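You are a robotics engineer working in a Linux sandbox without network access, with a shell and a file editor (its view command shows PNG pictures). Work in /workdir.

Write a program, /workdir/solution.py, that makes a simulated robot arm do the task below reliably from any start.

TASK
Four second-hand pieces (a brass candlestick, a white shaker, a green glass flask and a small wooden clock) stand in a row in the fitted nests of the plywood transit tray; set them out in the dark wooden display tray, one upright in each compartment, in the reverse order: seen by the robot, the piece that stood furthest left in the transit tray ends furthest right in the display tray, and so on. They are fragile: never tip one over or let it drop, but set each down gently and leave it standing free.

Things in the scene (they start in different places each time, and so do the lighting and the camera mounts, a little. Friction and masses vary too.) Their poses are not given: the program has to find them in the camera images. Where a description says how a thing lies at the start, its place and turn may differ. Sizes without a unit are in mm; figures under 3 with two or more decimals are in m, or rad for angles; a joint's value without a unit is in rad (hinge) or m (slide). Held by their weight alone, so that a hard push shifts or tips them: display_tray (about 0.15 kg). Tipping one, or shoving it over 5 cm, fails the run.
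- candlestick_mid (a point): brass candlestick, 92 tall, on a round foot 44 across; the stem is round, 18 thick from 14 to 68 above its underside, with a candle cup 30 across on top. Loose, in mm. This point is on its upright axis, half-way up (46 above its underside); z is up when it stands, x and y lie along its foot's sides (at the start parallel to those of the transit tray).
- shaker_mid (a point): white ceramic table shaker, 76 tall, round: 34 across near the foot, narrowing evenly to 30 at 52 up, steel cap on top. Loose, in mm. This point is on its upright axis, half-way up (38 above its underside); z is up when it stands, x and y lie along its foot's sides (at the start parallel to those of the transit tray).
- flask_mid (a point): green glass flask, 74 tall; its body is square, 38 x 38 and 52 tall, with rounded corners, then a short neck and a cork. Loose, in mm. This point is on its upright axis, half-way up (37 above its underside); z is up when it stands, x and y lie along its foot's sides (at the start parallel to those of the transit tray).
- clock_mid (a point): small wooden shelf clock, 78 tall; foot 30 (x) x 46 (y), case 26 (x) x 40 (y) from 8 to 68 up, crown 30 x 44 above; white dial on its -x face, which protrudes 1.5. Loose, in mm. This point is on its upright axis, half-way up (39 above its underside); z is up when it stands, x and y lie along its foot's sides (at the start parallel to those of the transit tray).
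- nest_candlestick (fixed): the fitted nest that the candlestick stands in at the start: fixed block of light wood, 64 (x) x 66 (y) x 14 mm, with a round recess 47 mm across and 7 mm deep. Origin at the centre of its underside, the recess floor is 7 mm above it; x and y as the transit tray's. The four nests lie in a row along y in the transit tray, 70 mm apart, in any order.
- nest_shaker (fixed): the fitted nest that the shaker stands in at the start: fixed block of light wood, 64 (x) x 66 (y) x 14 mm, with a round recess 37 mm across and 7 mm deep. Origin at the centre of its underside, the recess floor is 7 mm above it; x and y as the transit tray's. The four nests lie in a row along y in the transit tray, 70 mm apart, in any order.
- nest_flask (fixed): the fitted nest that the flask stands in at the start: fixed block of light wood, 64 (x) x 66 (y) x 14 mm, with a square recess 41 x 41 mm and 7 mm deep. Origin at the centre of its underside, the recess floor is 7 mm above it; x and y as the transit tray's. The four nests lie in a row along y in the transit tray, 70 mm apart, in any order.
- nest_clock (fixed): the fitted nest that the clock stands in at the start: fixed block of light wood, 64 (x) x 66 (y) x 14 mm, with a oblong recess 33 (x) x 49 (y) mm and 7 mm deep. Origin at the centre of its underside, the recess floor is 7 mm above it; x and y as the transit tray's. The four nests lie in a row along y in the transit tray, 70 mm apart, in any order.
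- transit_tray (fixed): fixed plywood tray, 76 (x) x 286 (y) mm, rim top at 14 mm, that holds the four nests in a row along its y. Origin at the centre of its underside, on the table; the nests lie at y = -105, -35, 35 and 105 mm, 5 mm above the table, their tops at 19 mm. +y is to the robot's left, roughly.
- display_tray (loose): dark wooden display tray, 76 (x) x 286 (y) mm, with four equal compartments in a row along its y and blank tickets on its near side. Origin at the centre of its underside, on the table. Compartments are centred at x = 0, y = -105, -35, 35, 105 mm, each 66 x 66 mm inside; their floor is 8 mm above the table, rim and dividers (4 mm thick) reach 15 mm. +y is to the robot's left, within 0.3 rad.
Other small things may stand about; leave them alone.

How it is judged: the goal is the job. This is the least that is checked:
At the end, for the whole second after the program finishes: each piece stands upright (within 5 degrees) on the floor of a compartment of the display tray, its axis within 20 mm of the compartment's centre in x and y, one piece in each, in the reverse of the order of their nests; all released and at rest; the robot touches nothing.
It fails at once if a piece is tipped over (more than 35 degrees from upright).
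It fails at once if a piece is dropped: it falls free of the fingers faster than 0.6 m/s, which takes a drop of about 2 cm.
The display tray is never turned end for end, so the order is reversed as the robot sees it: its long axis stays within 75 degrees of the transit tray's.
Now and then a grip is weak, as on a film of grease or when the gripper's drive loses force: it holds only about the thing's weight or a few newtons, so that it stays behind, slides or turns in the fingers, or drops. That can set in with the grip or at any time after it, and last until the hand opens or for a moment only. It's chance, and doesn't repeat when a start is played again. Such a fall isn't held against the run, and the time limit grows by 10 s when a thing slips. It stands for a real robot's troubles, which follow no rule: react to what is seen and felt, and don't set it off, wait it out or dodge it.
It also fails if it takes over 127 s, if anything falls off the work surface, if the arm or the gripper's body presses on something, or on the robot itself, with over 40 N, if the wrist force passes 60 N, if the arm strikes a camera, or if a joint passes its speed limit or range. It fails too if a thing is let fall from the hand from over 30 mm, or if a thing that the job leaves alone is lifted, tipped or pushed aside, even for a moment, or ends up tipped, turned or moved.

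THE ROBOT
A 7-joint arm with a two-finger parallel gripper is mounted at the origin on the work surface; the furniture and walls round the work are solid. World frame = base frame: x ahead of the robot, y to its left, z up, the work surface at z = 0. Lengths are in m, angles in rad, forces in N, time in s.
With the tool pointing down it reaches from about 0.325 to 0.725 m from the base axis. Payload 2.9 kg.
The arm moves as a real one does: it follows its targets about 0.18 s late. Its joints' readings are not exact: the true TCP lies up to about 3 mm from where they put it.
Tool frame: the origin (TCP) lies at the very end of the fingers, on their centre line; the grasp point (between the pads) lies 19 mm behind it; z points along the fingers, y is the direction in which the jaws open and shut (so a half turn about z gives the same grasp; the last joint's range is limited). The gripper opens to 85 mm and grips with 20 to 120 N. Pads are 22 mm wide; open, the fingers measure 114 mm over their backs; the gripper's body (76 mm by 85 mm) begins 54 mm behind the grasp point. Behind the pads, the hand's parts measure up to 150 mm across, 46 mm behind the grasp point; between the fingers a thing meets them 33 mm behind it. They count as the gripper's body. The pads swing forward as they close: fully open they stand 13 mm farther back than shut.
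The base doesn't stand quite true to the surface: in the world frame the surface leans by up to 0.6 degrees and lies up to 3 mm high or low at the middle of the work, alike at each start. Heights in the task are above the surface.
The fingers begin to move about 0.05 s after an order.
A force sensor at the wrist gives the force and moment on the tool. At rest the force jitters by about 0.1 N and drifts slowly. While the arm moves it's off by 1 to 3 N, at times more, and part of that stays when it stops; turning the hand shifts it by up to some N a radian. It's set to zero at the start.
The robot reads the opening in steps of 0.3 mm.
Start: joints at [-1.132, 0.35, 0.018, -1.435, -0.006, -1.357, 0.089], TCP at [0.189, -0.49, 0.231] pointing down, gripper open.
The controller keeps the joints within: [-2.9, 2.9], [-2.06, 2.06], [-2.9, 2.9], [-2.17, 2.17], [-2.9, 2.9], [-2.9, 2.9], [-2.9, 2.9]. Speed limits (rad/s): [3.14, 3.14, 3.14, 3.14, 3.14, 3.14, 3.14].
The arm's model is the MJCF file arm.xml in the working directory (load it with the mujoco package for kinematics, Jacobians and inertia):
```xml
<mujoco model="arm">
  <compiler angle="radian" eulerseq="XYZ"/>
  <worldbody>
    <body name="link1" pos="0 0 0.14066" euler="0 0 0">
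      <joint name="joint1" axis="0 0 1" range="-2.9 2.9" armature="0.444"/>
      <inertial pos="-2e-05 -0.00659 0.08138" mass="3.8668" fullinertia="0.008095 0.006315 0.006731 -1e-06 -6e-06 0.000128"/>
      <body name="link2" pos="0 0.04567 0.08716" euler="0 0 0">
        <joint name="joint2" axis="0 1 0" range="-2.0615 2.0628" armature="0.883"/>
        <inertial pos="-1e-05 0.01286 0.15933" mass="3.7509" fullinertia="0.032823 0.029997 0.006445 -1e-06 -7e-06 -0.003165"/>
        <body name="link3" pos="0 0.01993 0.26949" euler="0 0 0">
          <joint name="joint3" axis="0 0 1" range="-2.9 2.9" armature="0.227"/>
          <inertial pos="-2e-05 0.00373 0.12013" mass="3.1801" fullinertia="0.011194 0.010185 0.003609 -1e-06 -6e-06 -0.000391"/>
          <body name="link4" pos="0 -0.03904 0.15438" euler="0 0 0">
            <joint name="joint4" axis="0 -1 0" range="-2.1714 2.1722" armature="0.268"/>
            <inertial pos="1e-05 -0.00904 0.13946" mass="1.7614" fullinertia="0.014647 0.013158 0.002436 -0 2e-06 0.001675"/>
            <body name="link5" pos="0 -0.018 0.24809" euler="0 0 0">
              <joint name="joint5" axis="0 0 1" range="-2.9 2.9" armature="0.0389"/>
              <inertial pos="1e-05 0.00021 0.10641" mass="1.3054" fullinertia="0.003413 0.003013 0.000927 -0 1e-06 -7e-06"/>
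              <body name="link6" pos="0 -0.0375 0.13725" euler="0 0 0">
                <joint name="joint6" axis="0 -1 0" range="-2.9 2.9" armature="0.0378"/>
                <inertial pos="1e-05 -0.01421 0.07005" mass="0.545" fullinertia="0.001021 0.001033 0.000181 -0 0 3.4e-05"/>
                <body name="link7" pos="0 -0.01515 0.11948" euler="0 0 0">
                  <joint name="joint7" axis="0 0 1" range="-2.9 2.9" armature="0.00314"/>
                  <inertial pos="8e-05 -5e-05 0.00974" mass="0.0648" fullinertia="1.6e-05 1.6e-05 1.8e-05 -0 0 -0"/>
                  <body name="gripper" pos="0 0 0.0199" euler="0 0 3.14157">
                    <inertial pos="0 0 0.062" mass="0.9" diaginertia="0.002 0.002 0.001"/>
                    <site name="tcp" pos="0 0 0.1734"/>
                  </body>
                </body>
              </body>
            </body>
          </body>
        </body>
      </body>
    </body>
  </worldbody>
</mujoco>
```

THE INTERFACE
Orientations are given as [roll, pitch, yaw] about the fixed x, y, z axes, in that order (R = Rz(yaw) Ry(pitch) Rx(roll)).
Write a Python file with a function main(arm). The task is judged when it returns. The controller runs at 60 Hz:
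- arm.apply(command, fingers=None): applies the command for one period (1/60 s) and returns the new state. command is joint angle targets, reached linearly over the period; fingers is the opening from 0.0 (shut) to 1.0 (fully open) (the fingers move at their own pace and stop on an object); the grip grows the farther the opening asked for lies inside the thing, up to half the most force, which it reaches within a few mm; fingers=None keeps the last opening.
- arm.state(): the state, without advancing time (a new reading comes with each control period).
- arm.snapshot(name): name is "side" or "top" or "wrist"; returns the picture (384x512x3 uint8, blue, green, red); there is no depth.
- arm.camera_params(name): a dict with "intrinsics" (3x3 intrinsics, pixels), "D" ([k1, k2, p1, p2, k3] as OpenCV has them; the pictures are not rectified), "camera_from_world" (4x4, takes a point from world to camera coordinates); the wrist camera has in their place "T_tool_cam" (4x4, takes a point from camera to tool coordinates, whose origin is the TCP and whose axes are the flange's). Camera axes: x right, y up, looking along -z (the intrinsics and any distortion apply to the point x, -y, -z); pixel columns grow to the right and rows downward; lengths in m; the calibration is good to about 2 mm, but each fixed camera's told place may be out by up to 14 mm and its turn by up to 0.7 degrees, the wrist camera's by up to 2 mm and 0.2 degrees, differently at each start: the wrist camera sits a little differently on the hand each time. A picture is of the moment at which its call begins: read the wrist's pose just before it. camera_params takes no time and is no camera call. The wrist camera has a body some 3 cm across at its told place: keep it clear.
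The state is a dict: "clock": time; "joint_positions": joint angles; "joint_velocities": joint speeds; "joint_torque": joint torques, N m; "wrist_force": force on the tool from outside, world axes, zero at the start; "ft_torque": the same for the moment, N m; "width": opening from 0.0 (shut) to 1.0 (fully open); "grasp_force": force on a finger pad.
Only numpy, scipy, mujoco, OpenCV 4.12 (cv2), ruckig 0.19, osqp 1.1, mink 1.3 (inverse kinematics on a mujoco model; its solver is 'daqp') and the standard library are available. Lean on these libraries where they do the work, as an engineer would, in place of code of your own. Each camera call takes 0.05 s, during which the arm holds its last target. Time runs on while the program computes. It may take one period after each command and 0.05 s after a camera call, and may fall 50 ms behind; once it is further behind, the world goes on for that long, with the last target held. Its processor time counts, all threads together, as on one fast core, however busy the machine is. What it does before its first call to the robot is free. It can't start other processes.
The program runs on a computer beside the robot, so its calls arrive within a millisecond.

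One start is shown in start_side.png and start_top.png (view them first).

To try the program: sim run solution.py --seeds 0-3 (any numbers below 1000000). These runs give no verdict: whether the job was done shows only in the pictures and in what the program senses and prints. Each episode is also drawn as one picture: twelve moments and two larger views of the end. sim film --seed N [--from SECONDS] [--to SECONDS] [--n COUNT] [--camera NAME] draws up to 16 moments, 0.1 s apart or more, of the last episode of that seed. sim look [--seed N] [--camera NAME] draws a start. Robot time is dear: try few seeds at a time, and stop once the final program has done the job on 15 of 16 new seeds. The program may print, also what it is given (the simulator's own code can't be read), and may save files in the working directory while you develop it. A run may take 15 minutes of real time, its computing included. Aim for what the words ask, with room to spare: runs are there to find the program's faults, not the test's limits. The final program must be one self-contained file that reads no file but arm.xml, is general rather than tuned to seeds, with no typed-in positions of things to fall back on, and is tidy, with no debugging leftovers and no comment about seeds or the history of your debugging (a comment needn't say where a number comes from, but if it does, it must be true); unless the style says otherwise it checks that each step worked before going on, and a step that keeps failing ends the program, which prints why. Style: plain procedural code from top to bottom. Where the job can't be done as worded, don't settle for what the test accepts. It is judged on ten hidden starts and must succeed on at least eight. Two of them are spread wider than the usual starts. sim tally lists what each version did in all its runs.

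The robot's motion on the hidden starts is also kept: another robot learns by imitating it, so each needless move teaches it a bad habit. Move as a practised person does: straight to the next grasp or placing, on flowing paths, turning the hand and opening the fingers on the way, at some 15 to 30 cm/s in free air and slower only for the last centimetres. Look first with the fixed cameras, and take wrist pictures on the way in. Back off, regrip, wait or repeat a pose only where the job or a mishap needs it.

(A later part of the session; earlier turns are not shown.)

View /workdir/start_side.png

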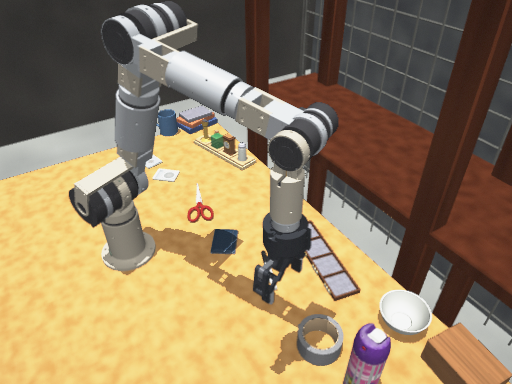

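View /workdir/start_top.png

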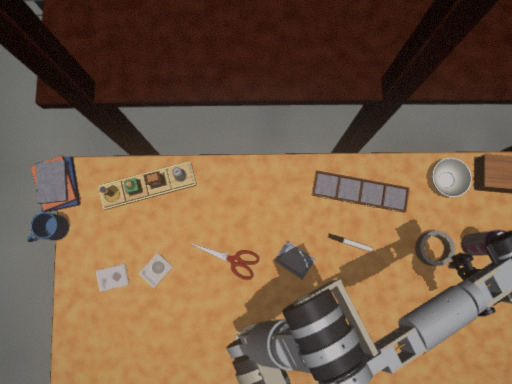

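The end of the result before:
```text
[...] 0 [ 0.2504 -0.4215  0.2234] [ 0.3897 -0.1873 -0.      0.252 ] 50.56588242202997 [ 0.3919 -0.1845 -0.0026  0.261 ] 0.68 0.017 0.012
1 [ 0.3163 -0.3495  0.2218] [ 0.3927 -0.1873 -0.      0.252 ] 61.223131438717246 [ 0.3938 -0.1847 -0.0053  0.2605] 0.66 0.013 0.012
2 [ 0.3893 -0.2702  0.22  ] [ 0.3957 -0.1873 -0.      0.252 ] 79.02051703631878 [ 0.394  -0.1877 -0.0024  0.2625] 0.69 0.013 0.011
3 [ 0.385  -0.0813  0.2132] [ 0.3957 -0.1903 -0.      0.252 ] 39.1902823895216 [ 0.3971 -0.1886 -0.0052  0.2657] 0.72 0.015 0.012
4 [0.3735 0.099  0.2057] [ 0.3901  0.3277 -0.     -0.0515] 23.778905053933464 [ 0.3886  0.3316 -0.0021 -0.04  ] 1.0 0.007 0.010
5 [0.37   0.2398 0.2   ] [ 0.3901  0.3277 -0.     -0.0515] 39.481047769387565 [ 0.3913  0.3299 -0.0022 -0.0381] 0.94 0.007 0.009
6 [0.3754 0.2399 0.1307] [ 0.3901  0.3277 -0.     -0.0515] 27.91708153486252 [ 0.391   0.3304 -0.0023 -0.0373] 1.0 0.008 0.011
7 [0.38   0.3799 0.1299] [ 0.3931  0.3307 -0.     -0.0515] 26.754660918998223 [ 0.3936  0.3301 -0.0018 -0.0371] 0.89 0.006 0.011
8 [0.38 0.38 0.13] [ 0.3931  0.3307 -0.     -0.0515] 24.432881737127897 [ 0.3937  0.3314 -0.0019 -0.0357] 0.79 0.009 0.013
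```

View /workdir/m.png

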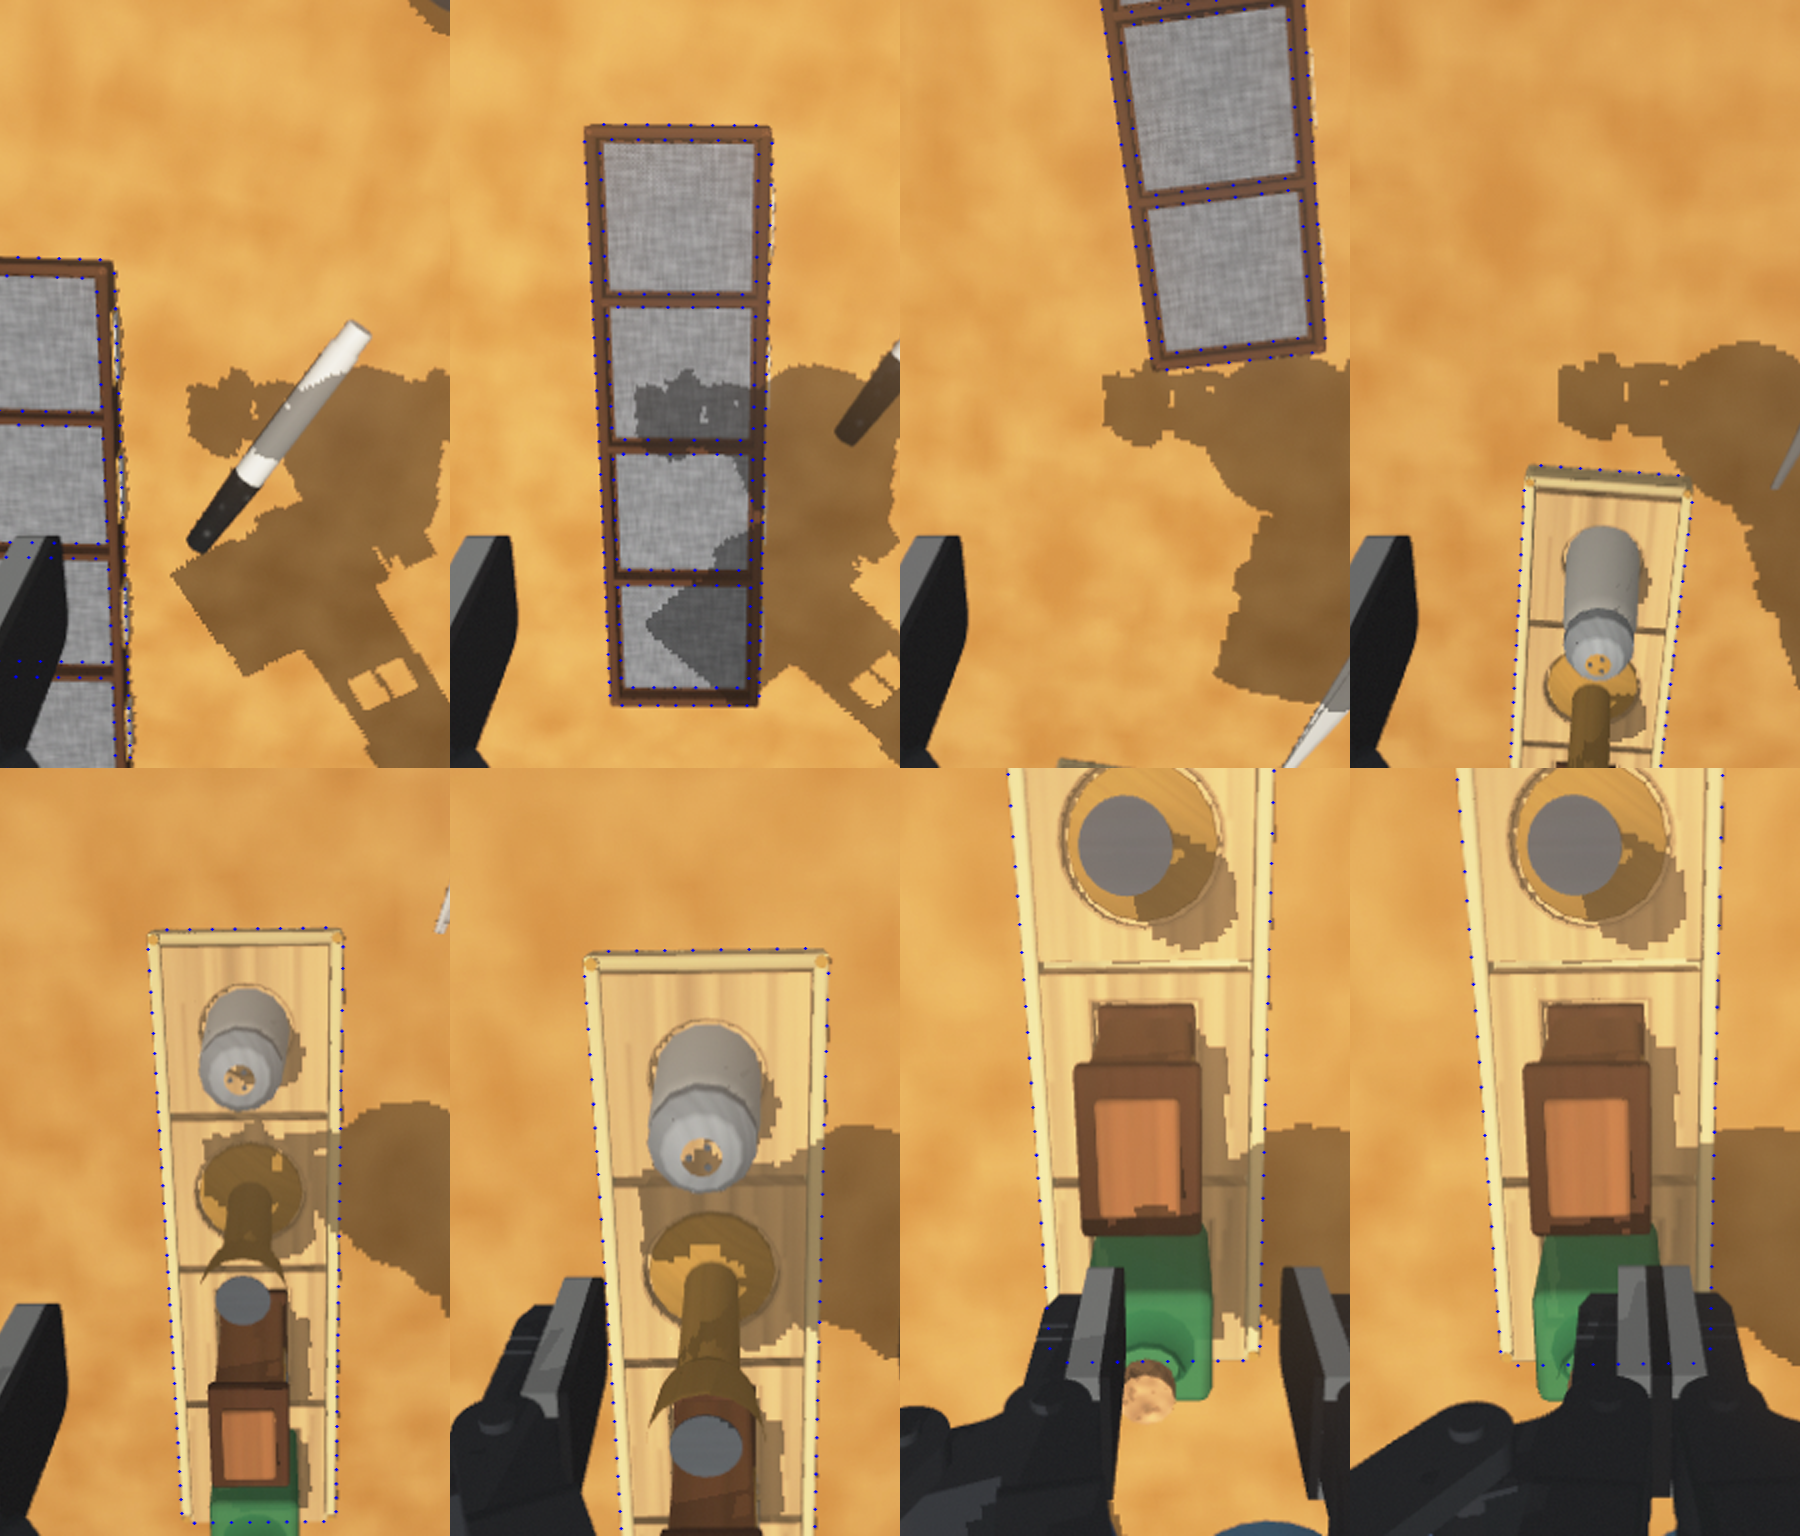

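```bash
cd /workdir; cat > dev/p3_motion.py <<'E'

# ---------------------------------------------------------------- motion

PERIOD = 1 / 60
LEAD = 0.11                 # joint targets run this far ahead, against the arm's lag
RAMP = 0.4                  # time to get up to speed
FAST, NEAR, TOUCH = 0.28, 0.18, 0.015
TURN_RATE = 1.0
STROKE = 0.085

model = mujoco.MjModel.from_xml_path("arm.xml")
data = mujoco.MjData(model)
posture = mink.Configuration(model)
hand_task = mink.FrameTask("tcp", "site", position_cost=1.0, orientation_cost=1.0)
elbow_task = mink.PostureTask(model, cost=[0, 0, 0.005, 0, 0.005, 0, 0])
elbow_task.set_target(np.zeros(7))
joint_limits = [mink.ConfigurationLimit(model, gain=0.1, min_distance_from_limits=0.06)]

# The planned pose is origin plus the sum of the legs: straight moves that overlap in time,
# so that corners are rounded and corrections blend in.
robot = SimpleNamespace(arm=None, state=None, time=0.0, origin=None, legs=[], goal=None, end=0.0,
                        opening=STROKE, opening_goal=STROKE, opening_rate=0.1)


def tool_frame():
    data.qpos[:] = robot.state["joint_positions"]
    mujoco.mj_kinematics(model, data)
    frame = np.eye(4)
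    frame[:3, :3], frame[:3, 3] = data.site_xmat[0].reshape(3, 3), data.site_xpos[0]
    return frame


def hand_pose():
    """At a yaw of zero the jaws work along x and the wrist camera is on the robot's right."""
    frame = tool_frame()
    return np.append(frame[:3, 3], np.arctan2(frame[0, 0], -frame[1, 0]))


def width():
    return robot.state["width"] * STROKE


def solve_joints(pose):
    turn = mink.SO3.from_rpy_radians(np.pi, 0, pose[3] - np.pi / 2)
    hand_task.set_target(mink.SE3.from_rotation_and_translation(turn, pose[:3]))
    for _ in range(2):
        change = mink.solve_ik(posture, [hand_task, elbow_task], 1.0, "daqp", 1e-4, limits=joint_limits)
        posture.integrate_inplace(change, 1.0)
    return posture.q


def make_leg(shift, speed, ramp=RAMP, velocity=(0, 0, 0, 0)):
    """A jerk-limited straight move that ends at rest."""
    limit = np.append(np.abs(shift[:3]) / (np.linalg.norm(shift[:3]) + 1e-9) * speed, TURN_RATE)
    limit = np.maximum(limit, np.abs(velocity)) + 1e-3
    request = ruckig.InputParameter(4)
    request.current_velocity = list(velocity)
    request.target_position = list(shift)
    request.max_velocity = list(limit)
    request.max_acceleration = list(limit * 2 / ramp)
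    request.max_jerk = list(limit * 4 / ramp ** 2)
    request.synchronization = ruckig.Synchronization.Phase
    leg = ruckig.Trajectory(4)
    ruckig.Ruckig(4).calculate(request, leg)
    return leg


def planned(time, legs=None):
    """The planned pose and velocity at a time."""
    total = np.array([robot.origin, np.zeros(4)])
    for start, leg in legs or robot.legs:
        total += leg.at_time(min(max(time - start, 0), leg.duration))[:2]
    return total


def restart_plan(pose):
    robot.origin, robot.goal, robot.legs, robot.end = pose, pose, [], robot.time


def move(goal, speed=FAST, overlap=RAMP, ramp=RAMP):
    """Queue a leg to goal; it sets in before the leg before it is over."""
    leg = make_leg(goal - robot.goal, speed, ramp)
    start = max(robot.time, robot.end - min(overlap, leg.duration * 0.6))
    robot.legs.append((start, leg))
    robot.goal, robot.end = goal, max(robot.end, start + leg.duration)


def correct(goal):
    """Shift the end of the plan to goal, starting now."""
    leg = make_leg(goal - robot.goal, 0.1, 0.25)
    robot.legs.append((robot.time, leg))
    robot.goal, robot.end = goal, max(robot.end, robot.time + leg.duration)


def set_fingers(opening, rate=0.1):
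    robot.opening_goal, robot.opening_rate = opening, rate


def step(advance=PERIOD):
    robot.time += advance
    before = posture.q
    joints = solve_joints(planned(robot.time)[0])
    target = np.clip(joints + LEAD * (joints - before) / advance, *(model.jnt_range.T * 0.99))
    most = robot.opening_rate * advance
    robot.opening += np.clip(robot.opening_goal - robot.opening, -most, most)
    robot.state = robot.arm.apply(target, robot.opening / STROKE)


def run(until=lambda: False, early=0.0):
    """Follow the plan until it is within early of its end. True if until() came first."""
    while robot.time < robot.end - early:
        step()
        if until():
            return True
    return False


def wait(seconds, until=lambda: False):
    robot.end = max(robot.end, robot.time + seconds)
    return run(until)


def wrist_view():
    """A wrist picture in passing: the targets bridge the time the camera takes."""
    step(2.5 * PERIOD)
    params = robot.arm.camera_params("wrist")
    frame, hand = tool_frame(), hand_pose()
    picture = robot.arm.snapshot("wrist")
    step(2.5 * PERIOD)
    view = make_view(picture, params, np.linalg.inv(frame @ params["T_tool_cam"]))
    view.hand = hand
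    return view

E
cat > dev/p4_task.py <<'E'

# ---------------------------------------------------------------- the job
CLEAR=0.125
def grip_pose(tray,slot,floor,name): return raised(slot_pose(tray,slot,floor),PIECES[name].grip)
def at(p,z): return np.array([p[0],p[1],z,p[3]])
def dist(g): return np.linalg.norm(hand_pose()[:2]-g[:2])
def main(arm):
    robot.arm=arm
    params=arm.camera_params("top")
    transit,display,order=survey(make_view(arm.snapshot("top"),params,params["camera_from_world"]))
    robot.state=arm.state();posture.update(robot.state["joint_positions"]);restart_plan(hand_pose())
    print(transit,display,order)
    slots=range(4) if transit[1]<display[1] else range(3,-1,-1)
    SP=np.array([.004,.004,.001,.01]);first=True
    for slot in slots:
        name=order[slot];P=PIECES[name]
        g=grip_pose(transit,slot,NEST_FLOOR,name)
        set_fingers(P.width+.026)
        move(at(g,CLEAR+.02*first))
        if first:
            run(lambda:dist(slot_pose(transit,0,0))<.08 or dist(g)<.08)
            v=wrist_view();t2,a=fit_tray(v,search_tray(v,transit,transit_edges,.036)[0],transit_edges,SP*2)
            display=display+t2-transit;transit=t2;print('first',transit,a)
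            correct(at(grip_pose(transit,slot,NEST_FLOOR,name),CLEAR+.02))
        move(grip_pose(transit,slot,NEST_FLOOR,name),NEAR)
        run(early=.4)
        transit,a=fit_tray(wrist_view(),transit,transit_edges,SP);print(name,transit,a)
        g=grip_pose(transit,slot,NEST_FLOOR,name);correct(g)
        run(early=.1)
        set_fingers(0,.07);wait(1.5,lambda:robot.state['grasp_force']>30);
        restart_plan(g);wrist_view()
        print('w',width(),robot.state['grasp_force'],robot.state['wrist_force'])
        z=.035+P.grip
        move(at(g,z),NEAR,ramp=.3)
        if slot!=slots[-1]:
            side=1 if transit[0]<.45 else -1
            move(at(np.append(to_world(g,[side*.09,0,0]),g[3]),z),overlap=.25)
            move(at(np.append(to_world(slot_pose(transit,slots[-1],0),[side*.09,0,0]),g[3]),z))
        p=grip_pose(display,3-slot,DISPLAY_FLOOR,name)
        move(at(p,z),overlap=.25 if slot==slots[-1] else RAMP)
        run(lambda:hand_pose()[2]>z-.004);wrist_view()
        run(lambda:dist(p)<.1)
        v=wrist_view();display,a=fit_tray(v,search_tray(v,display,display_edges,.012)[0],display_edges,SP);print('disp',display,a)
        p=grip_pose(display,3-slot,DISPLAY_FLOOR,name);correct(at(p,z))
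        move(raised(p,.006),.1,overlap=.25,ramp=.3);run(early=.3);wrist_view()
        move(raised(p,-.008),TOUCH,overlap=.15,ramp=.15)
        F=[]
        def touched():
            F.append(robot.state['wrist_force'][2])
            return len(F)>15 and F[-1]-np.median(F[-15:-5])>2.5
        print('touch',run(touched),hand_pose()-p)
        restart_plan(hand_pose());wait(.1)
        set_fingers(P.width+.026,.1);robot.opening=width()-.004
        wait(1,lambda:width()>P.width+.012)
        move(at(robot.goal,CLEAR),NEAR);run(early=RAMP+.07);wrist_view();first=False
    run()
E
cat > dev/wrap.py <<'E'

_main=main
def main(arm):
    import pickle,os,time,traceback
    np.set_printoptions(precision=4,suppress=True,linewidth=150)
    log=[];pics=[]
    class W:
        def apply(s,q,f=None):
            st=arm.apply(q,f);log.append((np.array(q),f,st,planned(robot.time)[0]));return st
        def state(s): return arm.state()
        def camera_params(s,n): return arm.camera_params(n)
        def snapshot(s,n):
            st=arm.state();im=arm.snapshot(n);pics.append((n,st,im,arm.camera_params(n)));return im
    try: _main(W())
    finally:
        f='/workdir/dev/log_%d.pkl'%(time.time()*1000%1e9);pickle.dump((log,pics),open(f,'wb'));print(f)
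E
cat > dev/build.sh <<'E'
cd /workdir; cat dev/p1_head.py dev/p2_vision.py dev/p3_motion.py dev/p4_task.py > dev/all.py; cat dev/all.py dev/wrap.py > dev/try.py
E
sh dev/build.sh; sim run dev/try.py --seeds 1
```

```text
seed 1: ran (34.26 s, 0.19 s of it while the program computed)
  peaks (forces smoothed over 0.04 s; joint_speed as a share of its limit): {'wrist_N': 12.17, 'joint_speed': 0.54}
  printed:
    [ 0.3811  0.3487 -0.     -0.0515] [ 0.3867 -0.1693 -0.      0.252 ] ('shaker', 'candlestick', 'clock', 'flask')
    first [ 0.3901  0.3312 -0.0005 -0.0385] 0.8305084745762712
    flask [ 0.3944  0.3302 -0.002  -0.0368] 0.875
    w 0.036786885245901645 61.18737459182739 [-1.0326 -3.2107  6.036 ]
    disp [ 0.3959 -0.1888 -0.0014  0.2648] 0.3333333333333333
    touch True [ 0.001   0.001  -0.      0.0037]
    clock [ 0.3932  0.3301 -0.0021 -0.0367] 1.0
    w 0.028704918032786884 58.756327629089355 [-1.1021  0.532   4.2139]
    disp [ 0.3968 -0.1894 -0.0017  0.2642] 0.34782608695652173
    touch True [ 0.0003 -0.0002  0.0004 -0.001 ]
    candlestick [ 0.392   0.3302 -0.0021 -0.0372] 1.0
    w 0.02675409836065574 57.650761192808204 [-2.1288  0.4222  7.9024]
    disp [ 0.3975 -0.1892 -0.0018  0.2626] 0.5064935064935064
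    touch True [0.0004 0.0001 0.0005 0.0003]
    shaker [ 0.3907  0.3306 -0.002  -0.0376] 1.0
    w 0.027590163934426228 58.72747488494497 [-2.3238  0.5284 11.7691]
    disp [ 0.3987 -0.1891 -0.0014  0.2608] 0.53125
    touch True [0.0002 0.0004 0.0005 0.0012]
    /workdir/dev/log_216843302.pkl
seed 1 drawn, picture: /workdir/pics/film_4_1.png
1 run
```

View /workdir/pics/film_4_1.png

```bash
cd /workdir; cat > dev/show.py <<'E'
import pickle,sys,glob,os
exec(open('dev/all.py').read())
f=sys.argv[1] if len(sys.argv)>1 else max(glob.glob('dev/log_*'),key=os.path.getmtime)
log,pics=pickle.load(open(f,'rb'))
ims=[]
for n,s,im,c in pics:
    if n=='wrist':
        o=im[:,110:430].copy();cv2.putText(o,'%d %.1f'%(len(ims),s['clock']),(5,20),0,.6,(255,0,0),2);ims.append(o)
N=7
while len(ims)%N: ims.append(ims[0]*0)
cv2.imwrite('m.png',np.vstack([np.hstack(ims[i:i+N]) for i in range(0,len(ims),N)]))
t=np.array([l[2]['clock'] for l in log]);H=[]
for l in log: robot.state=l[2];H.append(hand_pose())
H=np.array(H);Pl=np.array([l[3] for l in log]);F=np.array([l[2]['wrist_force'] for l in log])
V=np.linalg.norm(np.gradient(H[:,:3],t,axis=0),axis=1)
W=np.array([[l[2]['width']*85,l[2]['grasp_force'],l[1]*85] for l in log])
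rows=[]
for nm,Y,lo,hi in(('z',np.c_[H[:,2],Pl[:,2]],0,.24),('speed',V[:,None],0,.4),('err',(H-Pl)[:,:3],-.02,.02),('F',F,-12,12),('w,gf,cmd',W,0,90)):
    o=np.full((220,1900,3),255,'u1');X=t/t[-1]*1890
    for s in range(int(t[-1])+1): cv2.line(o,(int(s/t[-1]*1890),0),(int(s/t[-1]*1890),220),(225,225,225));cv2.putText(o,str(s),(int(s/t[-1]*1890),215),0,.35,0)
    for k in range(4): o[k*55]=200 if k else 0
    for y,c in zip(Y.T,((0,0,255),(0,160,0),(255,0,0))): cv2.polylines(o,[np.c_[X,(hi-y)/(hi-lo)*220].astype('i4')],False,c)
    cv2.putText(o,f'{nm} {lo}..{hi}',(5,15),0,.5,0);rows.append(o)
cv2.imwrite('g.png',np.vstack(rows))
E
python dev/show.py
```

View /workdir/m.png

View /workdir/g.png

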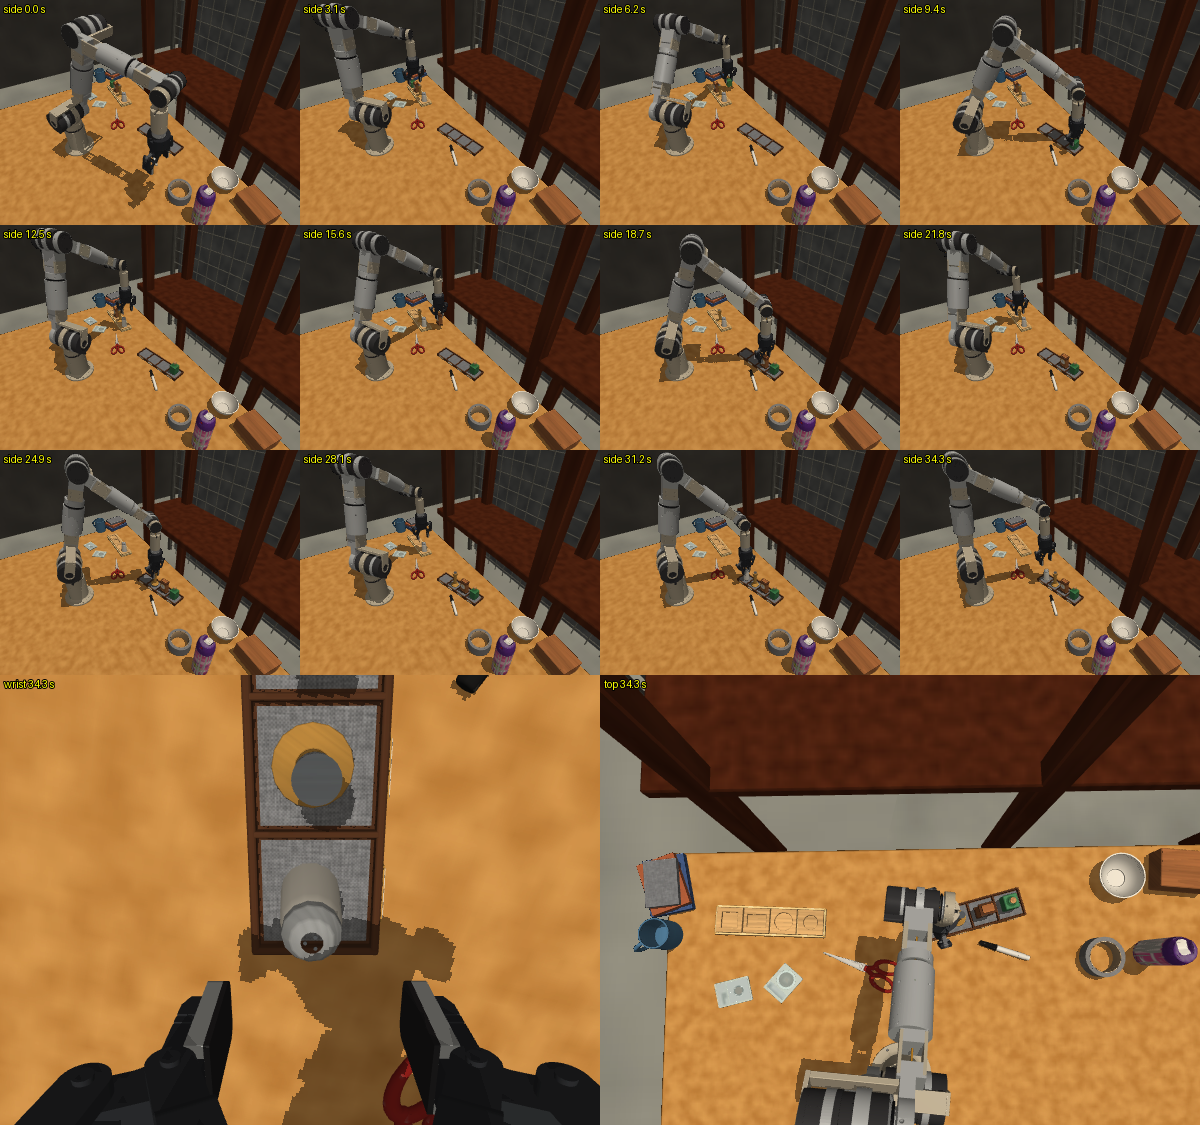

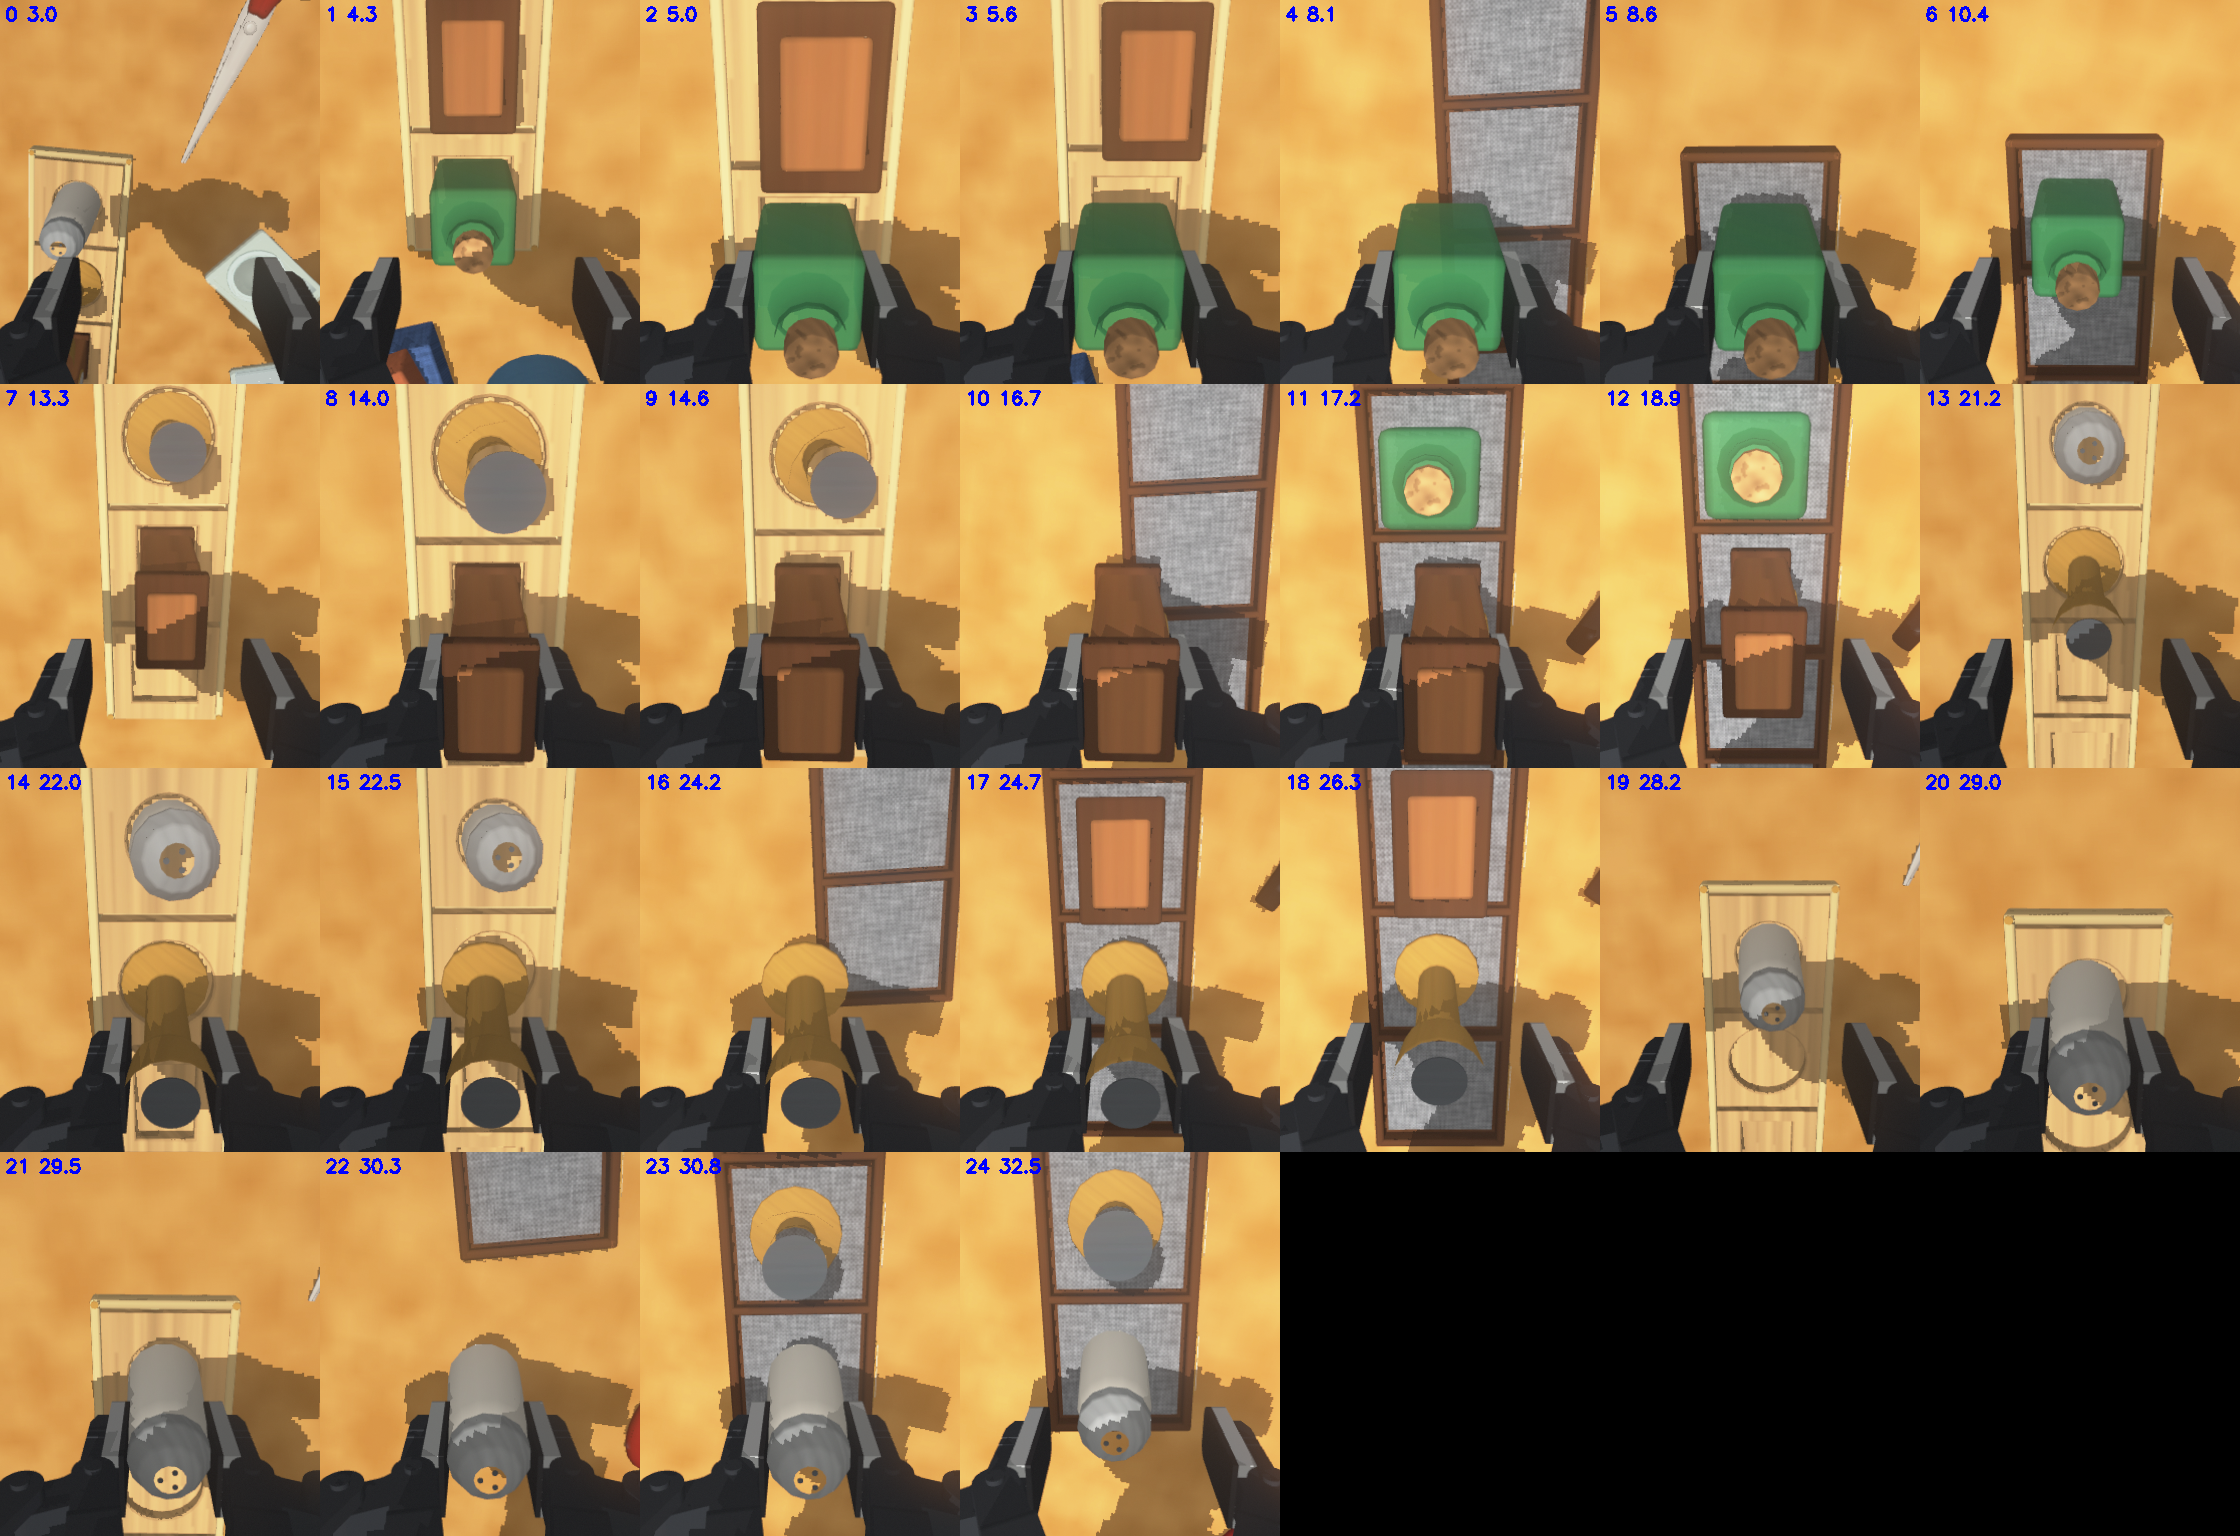

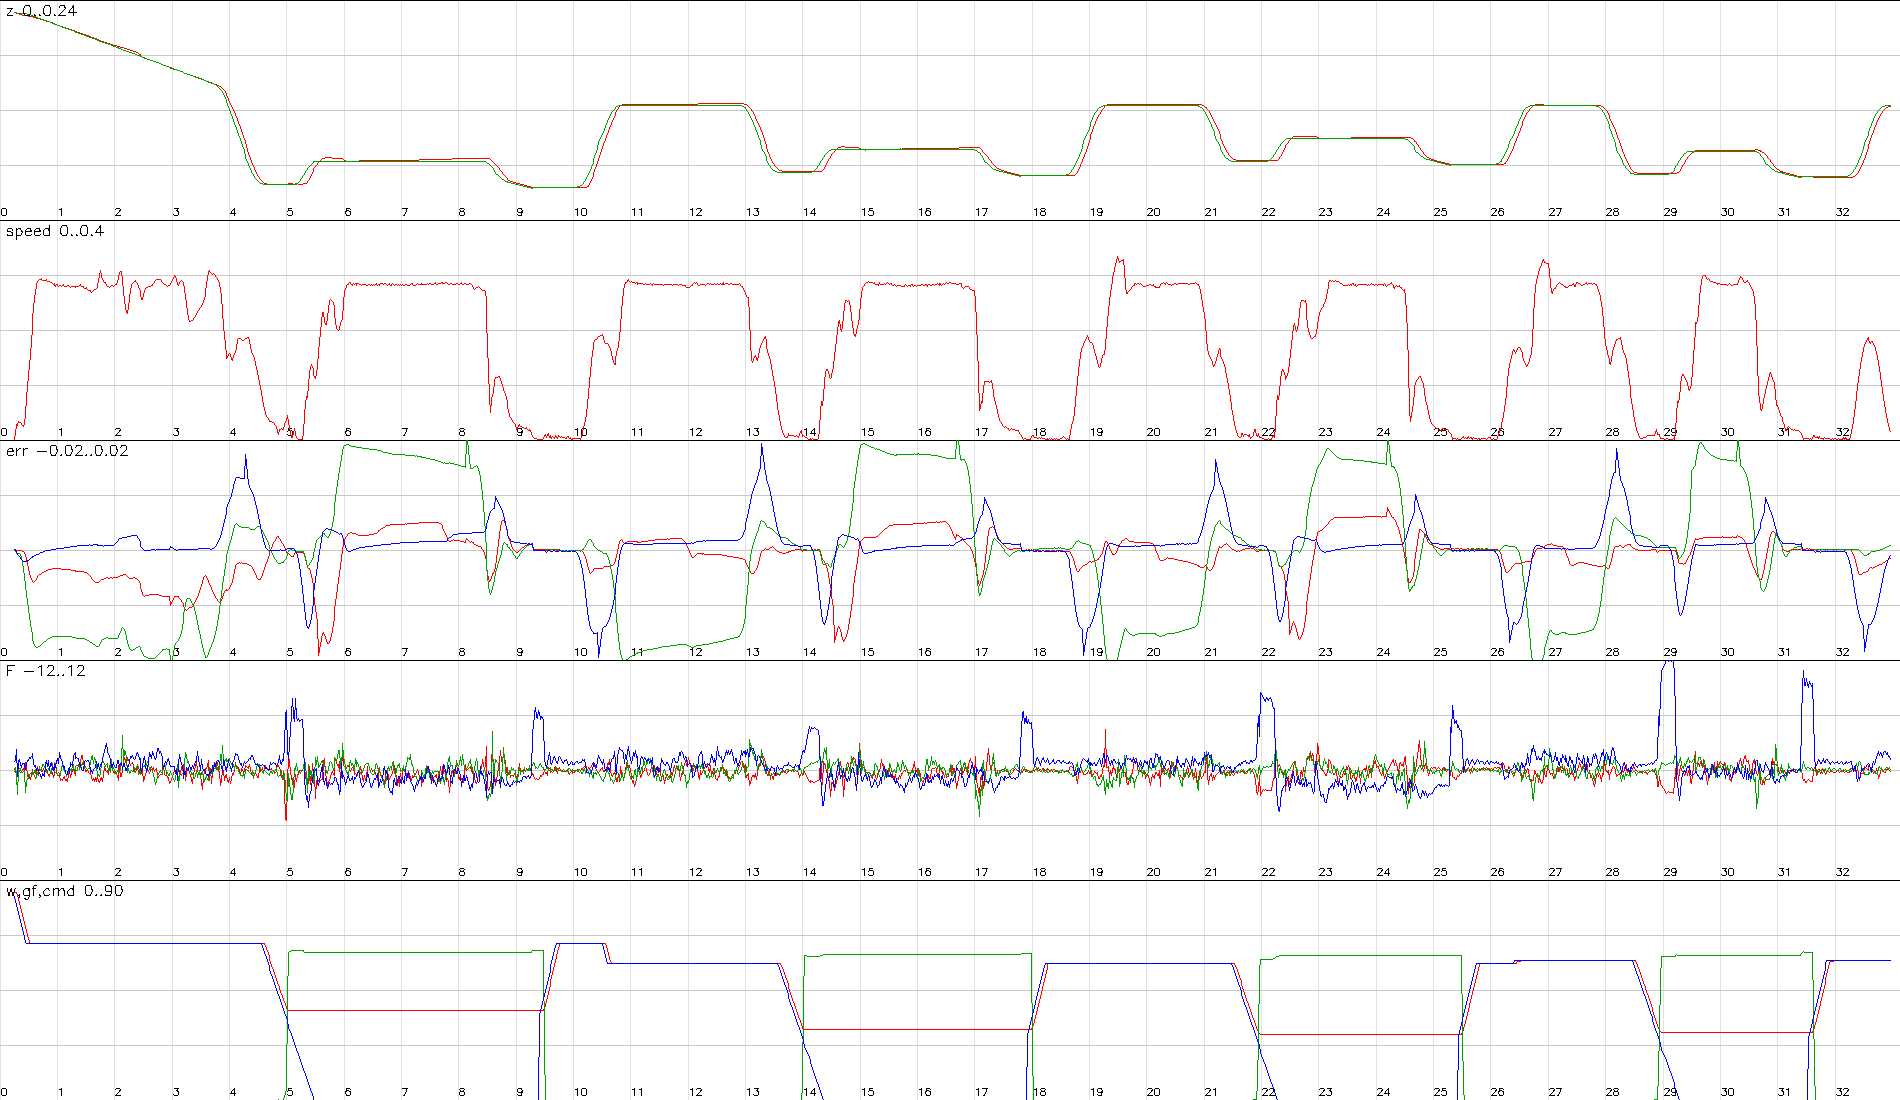

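```bash
cd /workdir; python - <<'E'
s=open('dev/p3_motion.py').read()
s=s.replace('''    robot.end = max(robot.end, robot.time + seconds)
    return run(until)
''','''    for _ in range(round(seconds / PERIOD)):
        step()
        if until():
            return True
    return False
''')
open('dev/p3_motion.py','w').write(s)
E
sh dev/build.sh; sim run dev/try.py --seeds 110-113; sim run dev/try.py --seeds 117
```

```text
seed 110: ran (38.9 s, 0.13 s of it while the program computed)
  peaks (forces smoothed over 0.04 s; joint_speed as a share of its limit): {'wrist_N': 3.64, 'joint_speed': 0.3}
  printed:
    [ 0.4735  0.32   -0.      0.1131] [ 0.408  -0.1301 -0.      0.0017] ('candlestick', 'shaker', 'flask', 'clock')
    first [ 0.4944  0.3572 -0.0015  0.1271] 0.8181818181818182
    clock [ 0.4953  0.3573 -0.0014  0.1242] 0.575
    w 0.0 0.0 [-0.1745 -0.2021  0.6174]
    disp [ 0.4297 -0.0959 -0.0014  0.0155] 0.31007751937984496
    touch False [ 0.      0.0001 -0.008   0.0006]
    flask [ 0.4944  0.3572 -0.0018  0.1233] 0.5892857142857143
    w 0.0 0.0 [-0.225   0.0409  0.778 ]
    disp [ 0.4309 -0.0929 -0.0014  0.0141] 0.2982456140350877
    touch False [-0.      0.0002 -0.008  -0.    ]
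    shaker [ 0.4934  0.3571 -0.0019  0.1246] 0.8793103448275862
    w 0.0 0.0 [-0.1924  0.0175  0.8079]
    disp [ 0.432  -0.0928 -0.0013  0.0138] 0.25675675675675674
    touch False [-0.      0.0001 -0.008   0.0008]
    candlestick [ 0.4923  0.3558 -0.002   0.1254] 0.8888888888888888
    w 0.0 0.0 [-0.3559 -0.0143  0.9034]
    disp [ 0.432  -0.1018 -0.0013  0.0138] 0.0
    touch False [-0.0001  0.0001 -0.0081  0.0004]
    /workdir/dev/log_216938583.pkl
seed 111: ran (28.41 s, 0.21 s of it while the program computed)
  peaks (forces smoothed over 0.04 s; joint_speed as a share of its limit): {'wrist_N': 12.9, 'joint_speed': 0.54}
  printed:
    [ 0.4598 -0.1859  0.      0.2543] [ 0.4741  0.2401 -0.      0.0804] ('flask', 'shaker', 'clock', 'candlestick')
    first [ 0.4558 -0.1707 -0.0044  0.2756] 0.7666666666666667
    flask [ 0.4566 -0.1725 -0.002   0.2774] 1.0
    w 0.036786885245901645 61.951035261154175 [ 0.2022 -0.0728  7.0865]
    disp [ 0.4705  0.2543 -0.0028  0.1028] 0.392
    touch True [ 0.0005 -0.0001  0.0013 -0.0003]
    shaker [ 0.4573 -0.1723 -0.0016  0.2774] 1.0
    w 0.027590163934426228 59.02391821844503 [ 0.1577 -0.3984  8.5117]
    disp [ 0.469   0.2547 -0.0032  0.1044] 0.42105263157894735
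    touch True [ 0.0004  0.0001  0.0023 -0.0005]
    clock [ 0.4586 -0.1731 -0.0016  0.2776] 0.9666666666666667
    w 0.028704918032786884 58.81356418132782 [-0.1527 -0.4381  3.2701]
    disp [ 0.4694  0.2571 -0.0078  0.1011] 0.3627450980392157
    touch True [0.0005 0.0006 0.0064 0.0007]
    candlestick [ 0.4598 -0.1733 -0.0014  0.2778] 1.0
    w 0.027032786885245897 58.465655630570836 [0.8594 0.0722 7.1123]
    disp [ 0.4662  0.2574 -0.0058  0.1028] 0.31746031746031744
    touch True [ 0.0003 -0.0003  0.0051 -0.0004]
    /workdir/dev/log_216933658.pkl
seed 112: ran (29.45 s, 0.22 s of it while the program computed)
  peaks (forces smoothed over 0.04 s; joint_speed as a share of its limit): {'wrist_N': 8.74, 'joint_speed': 0.3}
  printed:
    [ 0.51   -0.2301  0.     -0.1292] [ 0.4532  0.2391  0.     -0.2657] ('flask', 'clock', 'candlestick', 'shaker')
    first [ 0.4987 -0.2463  0.0087 -0.1198] 0.7777777777777778
    flask [ 0.4988 -0.2449 -0.0041 -0.1186] 1.0
    w 0.036786885245901645 61.863884925842285 [ 0.477  -0.4421  7.0515]
    disp [ 0.4477  0.2225 -0.003  -0.2556] 0.2845528455284553
    touch True [-0.0001  0.0003 -0.0008 -0.0006]
    clock [ 0.4998 -0.245  -0.0038 -0.1173] 1.0
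    w 0.028704918032786884 58.82620811462402 [ 0.1862 -0.2848  3.1552]
    disp [ 0.4455  0.2248 -0.004  -0.2439] 0.3153846153846154
    touch True [ 0.0003  0.0002  0.001  -0.0018]
    candlestick [ 0.5014 -0.2485 -0.0012 -0.117 ] 0.9166666666666666
    w 0.027032786885245897 58.59946783661144 [-0.4649 -0.2423  5.9686]
    disp [ 0.4429  0.2228 -0.0033 -0.2368] 0.36
    touch True [ 0.0003 -0.0003  0.0033 -0.003 ]
    shaker [ 0.502  -0.247  -0.0034 -0.1179] 0.9047619047619048
    w 0.027590163934426228 59.15413559647277 [ 0.2049 -0.1374  7.5913]
    disp [ 0.4431  0.226  -0.0034 -0.2511] 0.24528301886792453
    touch True [-0.      0.0003  0.0015 -0.0009]
    /workdir/dev/log_216940775.pkl
seed 113: ran (28.74 s, 0.21 s of it while the program computed)
  peaks (forces smoothed over 0.04 s; joint_speed as a share of its limit): {'wrist_N': 9.79, 'joint_speed': 0.35}
  printed:
    [ 0.4392 -0.1679 -0.     -0.1899] [ 0.4389  0.2622 -0.      0.0596] ('shaker', 'flask', 'clock', 'candlestick')
    first [ 0.4216 -0.1759 -0.0029 -0.175 ] 0.7543859649122807
    shaker [ 0.4221 -0.1765 -0.0026 -0.1724] 1.0
    w 0.027868852459016394 59.36741977930069 [ 0.1962 -0.2082  9.1834]
    disp [ 0.4245  0.251  -0.0027  0.0759] 0.42857142857142855
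    touch True [ 0.0005 -0.0002  0.0002 -0.0005]
    flask [ 0.4232 -0.1767 -0.0024 -0.1721] 1.0
    w 0.036786885245901645 60.41031360626221 [ 0.0314 -0.4078  7.2206]
    disp [ 0.4229  0.2516 -0.0034  0.0794] 0.39166666666666666
    touch True [ 0.0004  0.0001  0.0017 -0.0002]
    clock [ 0.4239 -0.178  -0.0026 -0.1723] 0.9666666666666667
    w 0.028704918032786884 58.78435492515564 [-0.0089 -0.4498  3.7134]
    disp [ 0.4224  0.2523 -0.0026  0.0799] 0.2247191011235955
    touch True [ 0.0002  0.0001  0.0005 -0.0001]
    candlestick [ 0.4248 -0.1787 -0.0025 -0.1718] 1.0
    w 0.02675409836065574 57.749865134828724 [-0.0315 -1.1634  6.7937]
    disp [ 0.4314  0.2523 -0.0026  0.0799] 0.0
    touch True [ 0.0001 -0.      0.0008  0.    ]
    /workdir/dev/log_216935755.pkl
seed 110 drawn, picture: /workdir/pics/film_8_110.png
seed 111 drawn, picture: /workdir/pics/film_8_111.png
seed 112 drawn, picture: /workdir/pics/film_8_112.png
seed 113 drawn, picture: /workdir/pics/film_8_113.png
4 run
seed 117: ran (31.86 s, 0.21 s of it while the program computed)
  peaks (forces smoothed over 0.04 s; joint_speed as a share of its limit): {'wrist_N': 43.99, 'joint_speed': 0.33}
  printed:
    [ 0.5029 -0.2807  0.     -0.0694] [ 0.4954  0.3051 -0.     -0.0857] ('shaker', 'flask', 'candlestick', 'clock')
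    first [ 0.5085 -0.2881 -0.0068 -0.048 ] 0.7878787878787878
    shaker [ 0.509  -0.2893 -0.0045 -0.0486] 1.0
    w 0.027868852459016394 59.32758618146181 [-0.4667 -0.2902  6.729 ]
    disp [ 0.5002  0.2931 -0.0053 -0.0604] 0.3208955223880597
    touch True [0.0096 0.0042 0.023  0.0139]
    flask [ 0.5099 -0.2894 -0.0043 -0.0484] 1.0
    w 0.036786885245901645 61.798038482666016 [ 0.0762 -0.0767  5.7985]
    disp [ 0.4983  0.2938 -0.0052 -0.0647] 0.3135593220338983
    touch True [ 0.0006 -0.0004  0.0017 -0.0007]
    candlestick [ 0.5104 -0.2906 -0.0042 -0.0483] 0.95
    w 0.026475409836065573 58.06392957589196 [-0.361  -0.3133  4.3843]
    disp [ 0.498   0.2946 -0.006  -0.0729] 0.4
    touch True [ 0.0004 -0.0008  0.0025 -0.0018]
    clock [ 0.5115 -0.2912 -0.0041 -0.0486] 0.9047619047619048
    w 0.028704918032786884 58.770262598991394 [-0.3518 -0.2776  3.8748]
    disp [ 0.489   0.2916 -0.006  -0.0729] 0.0
    touch True [ 0.0003 -0.0003  0.0027 -0.0009]
    /workdir/dev/log_216986352.pkl
seed 117 drawn, picture: /workdir/pics/film_9_117.png
1 run
```

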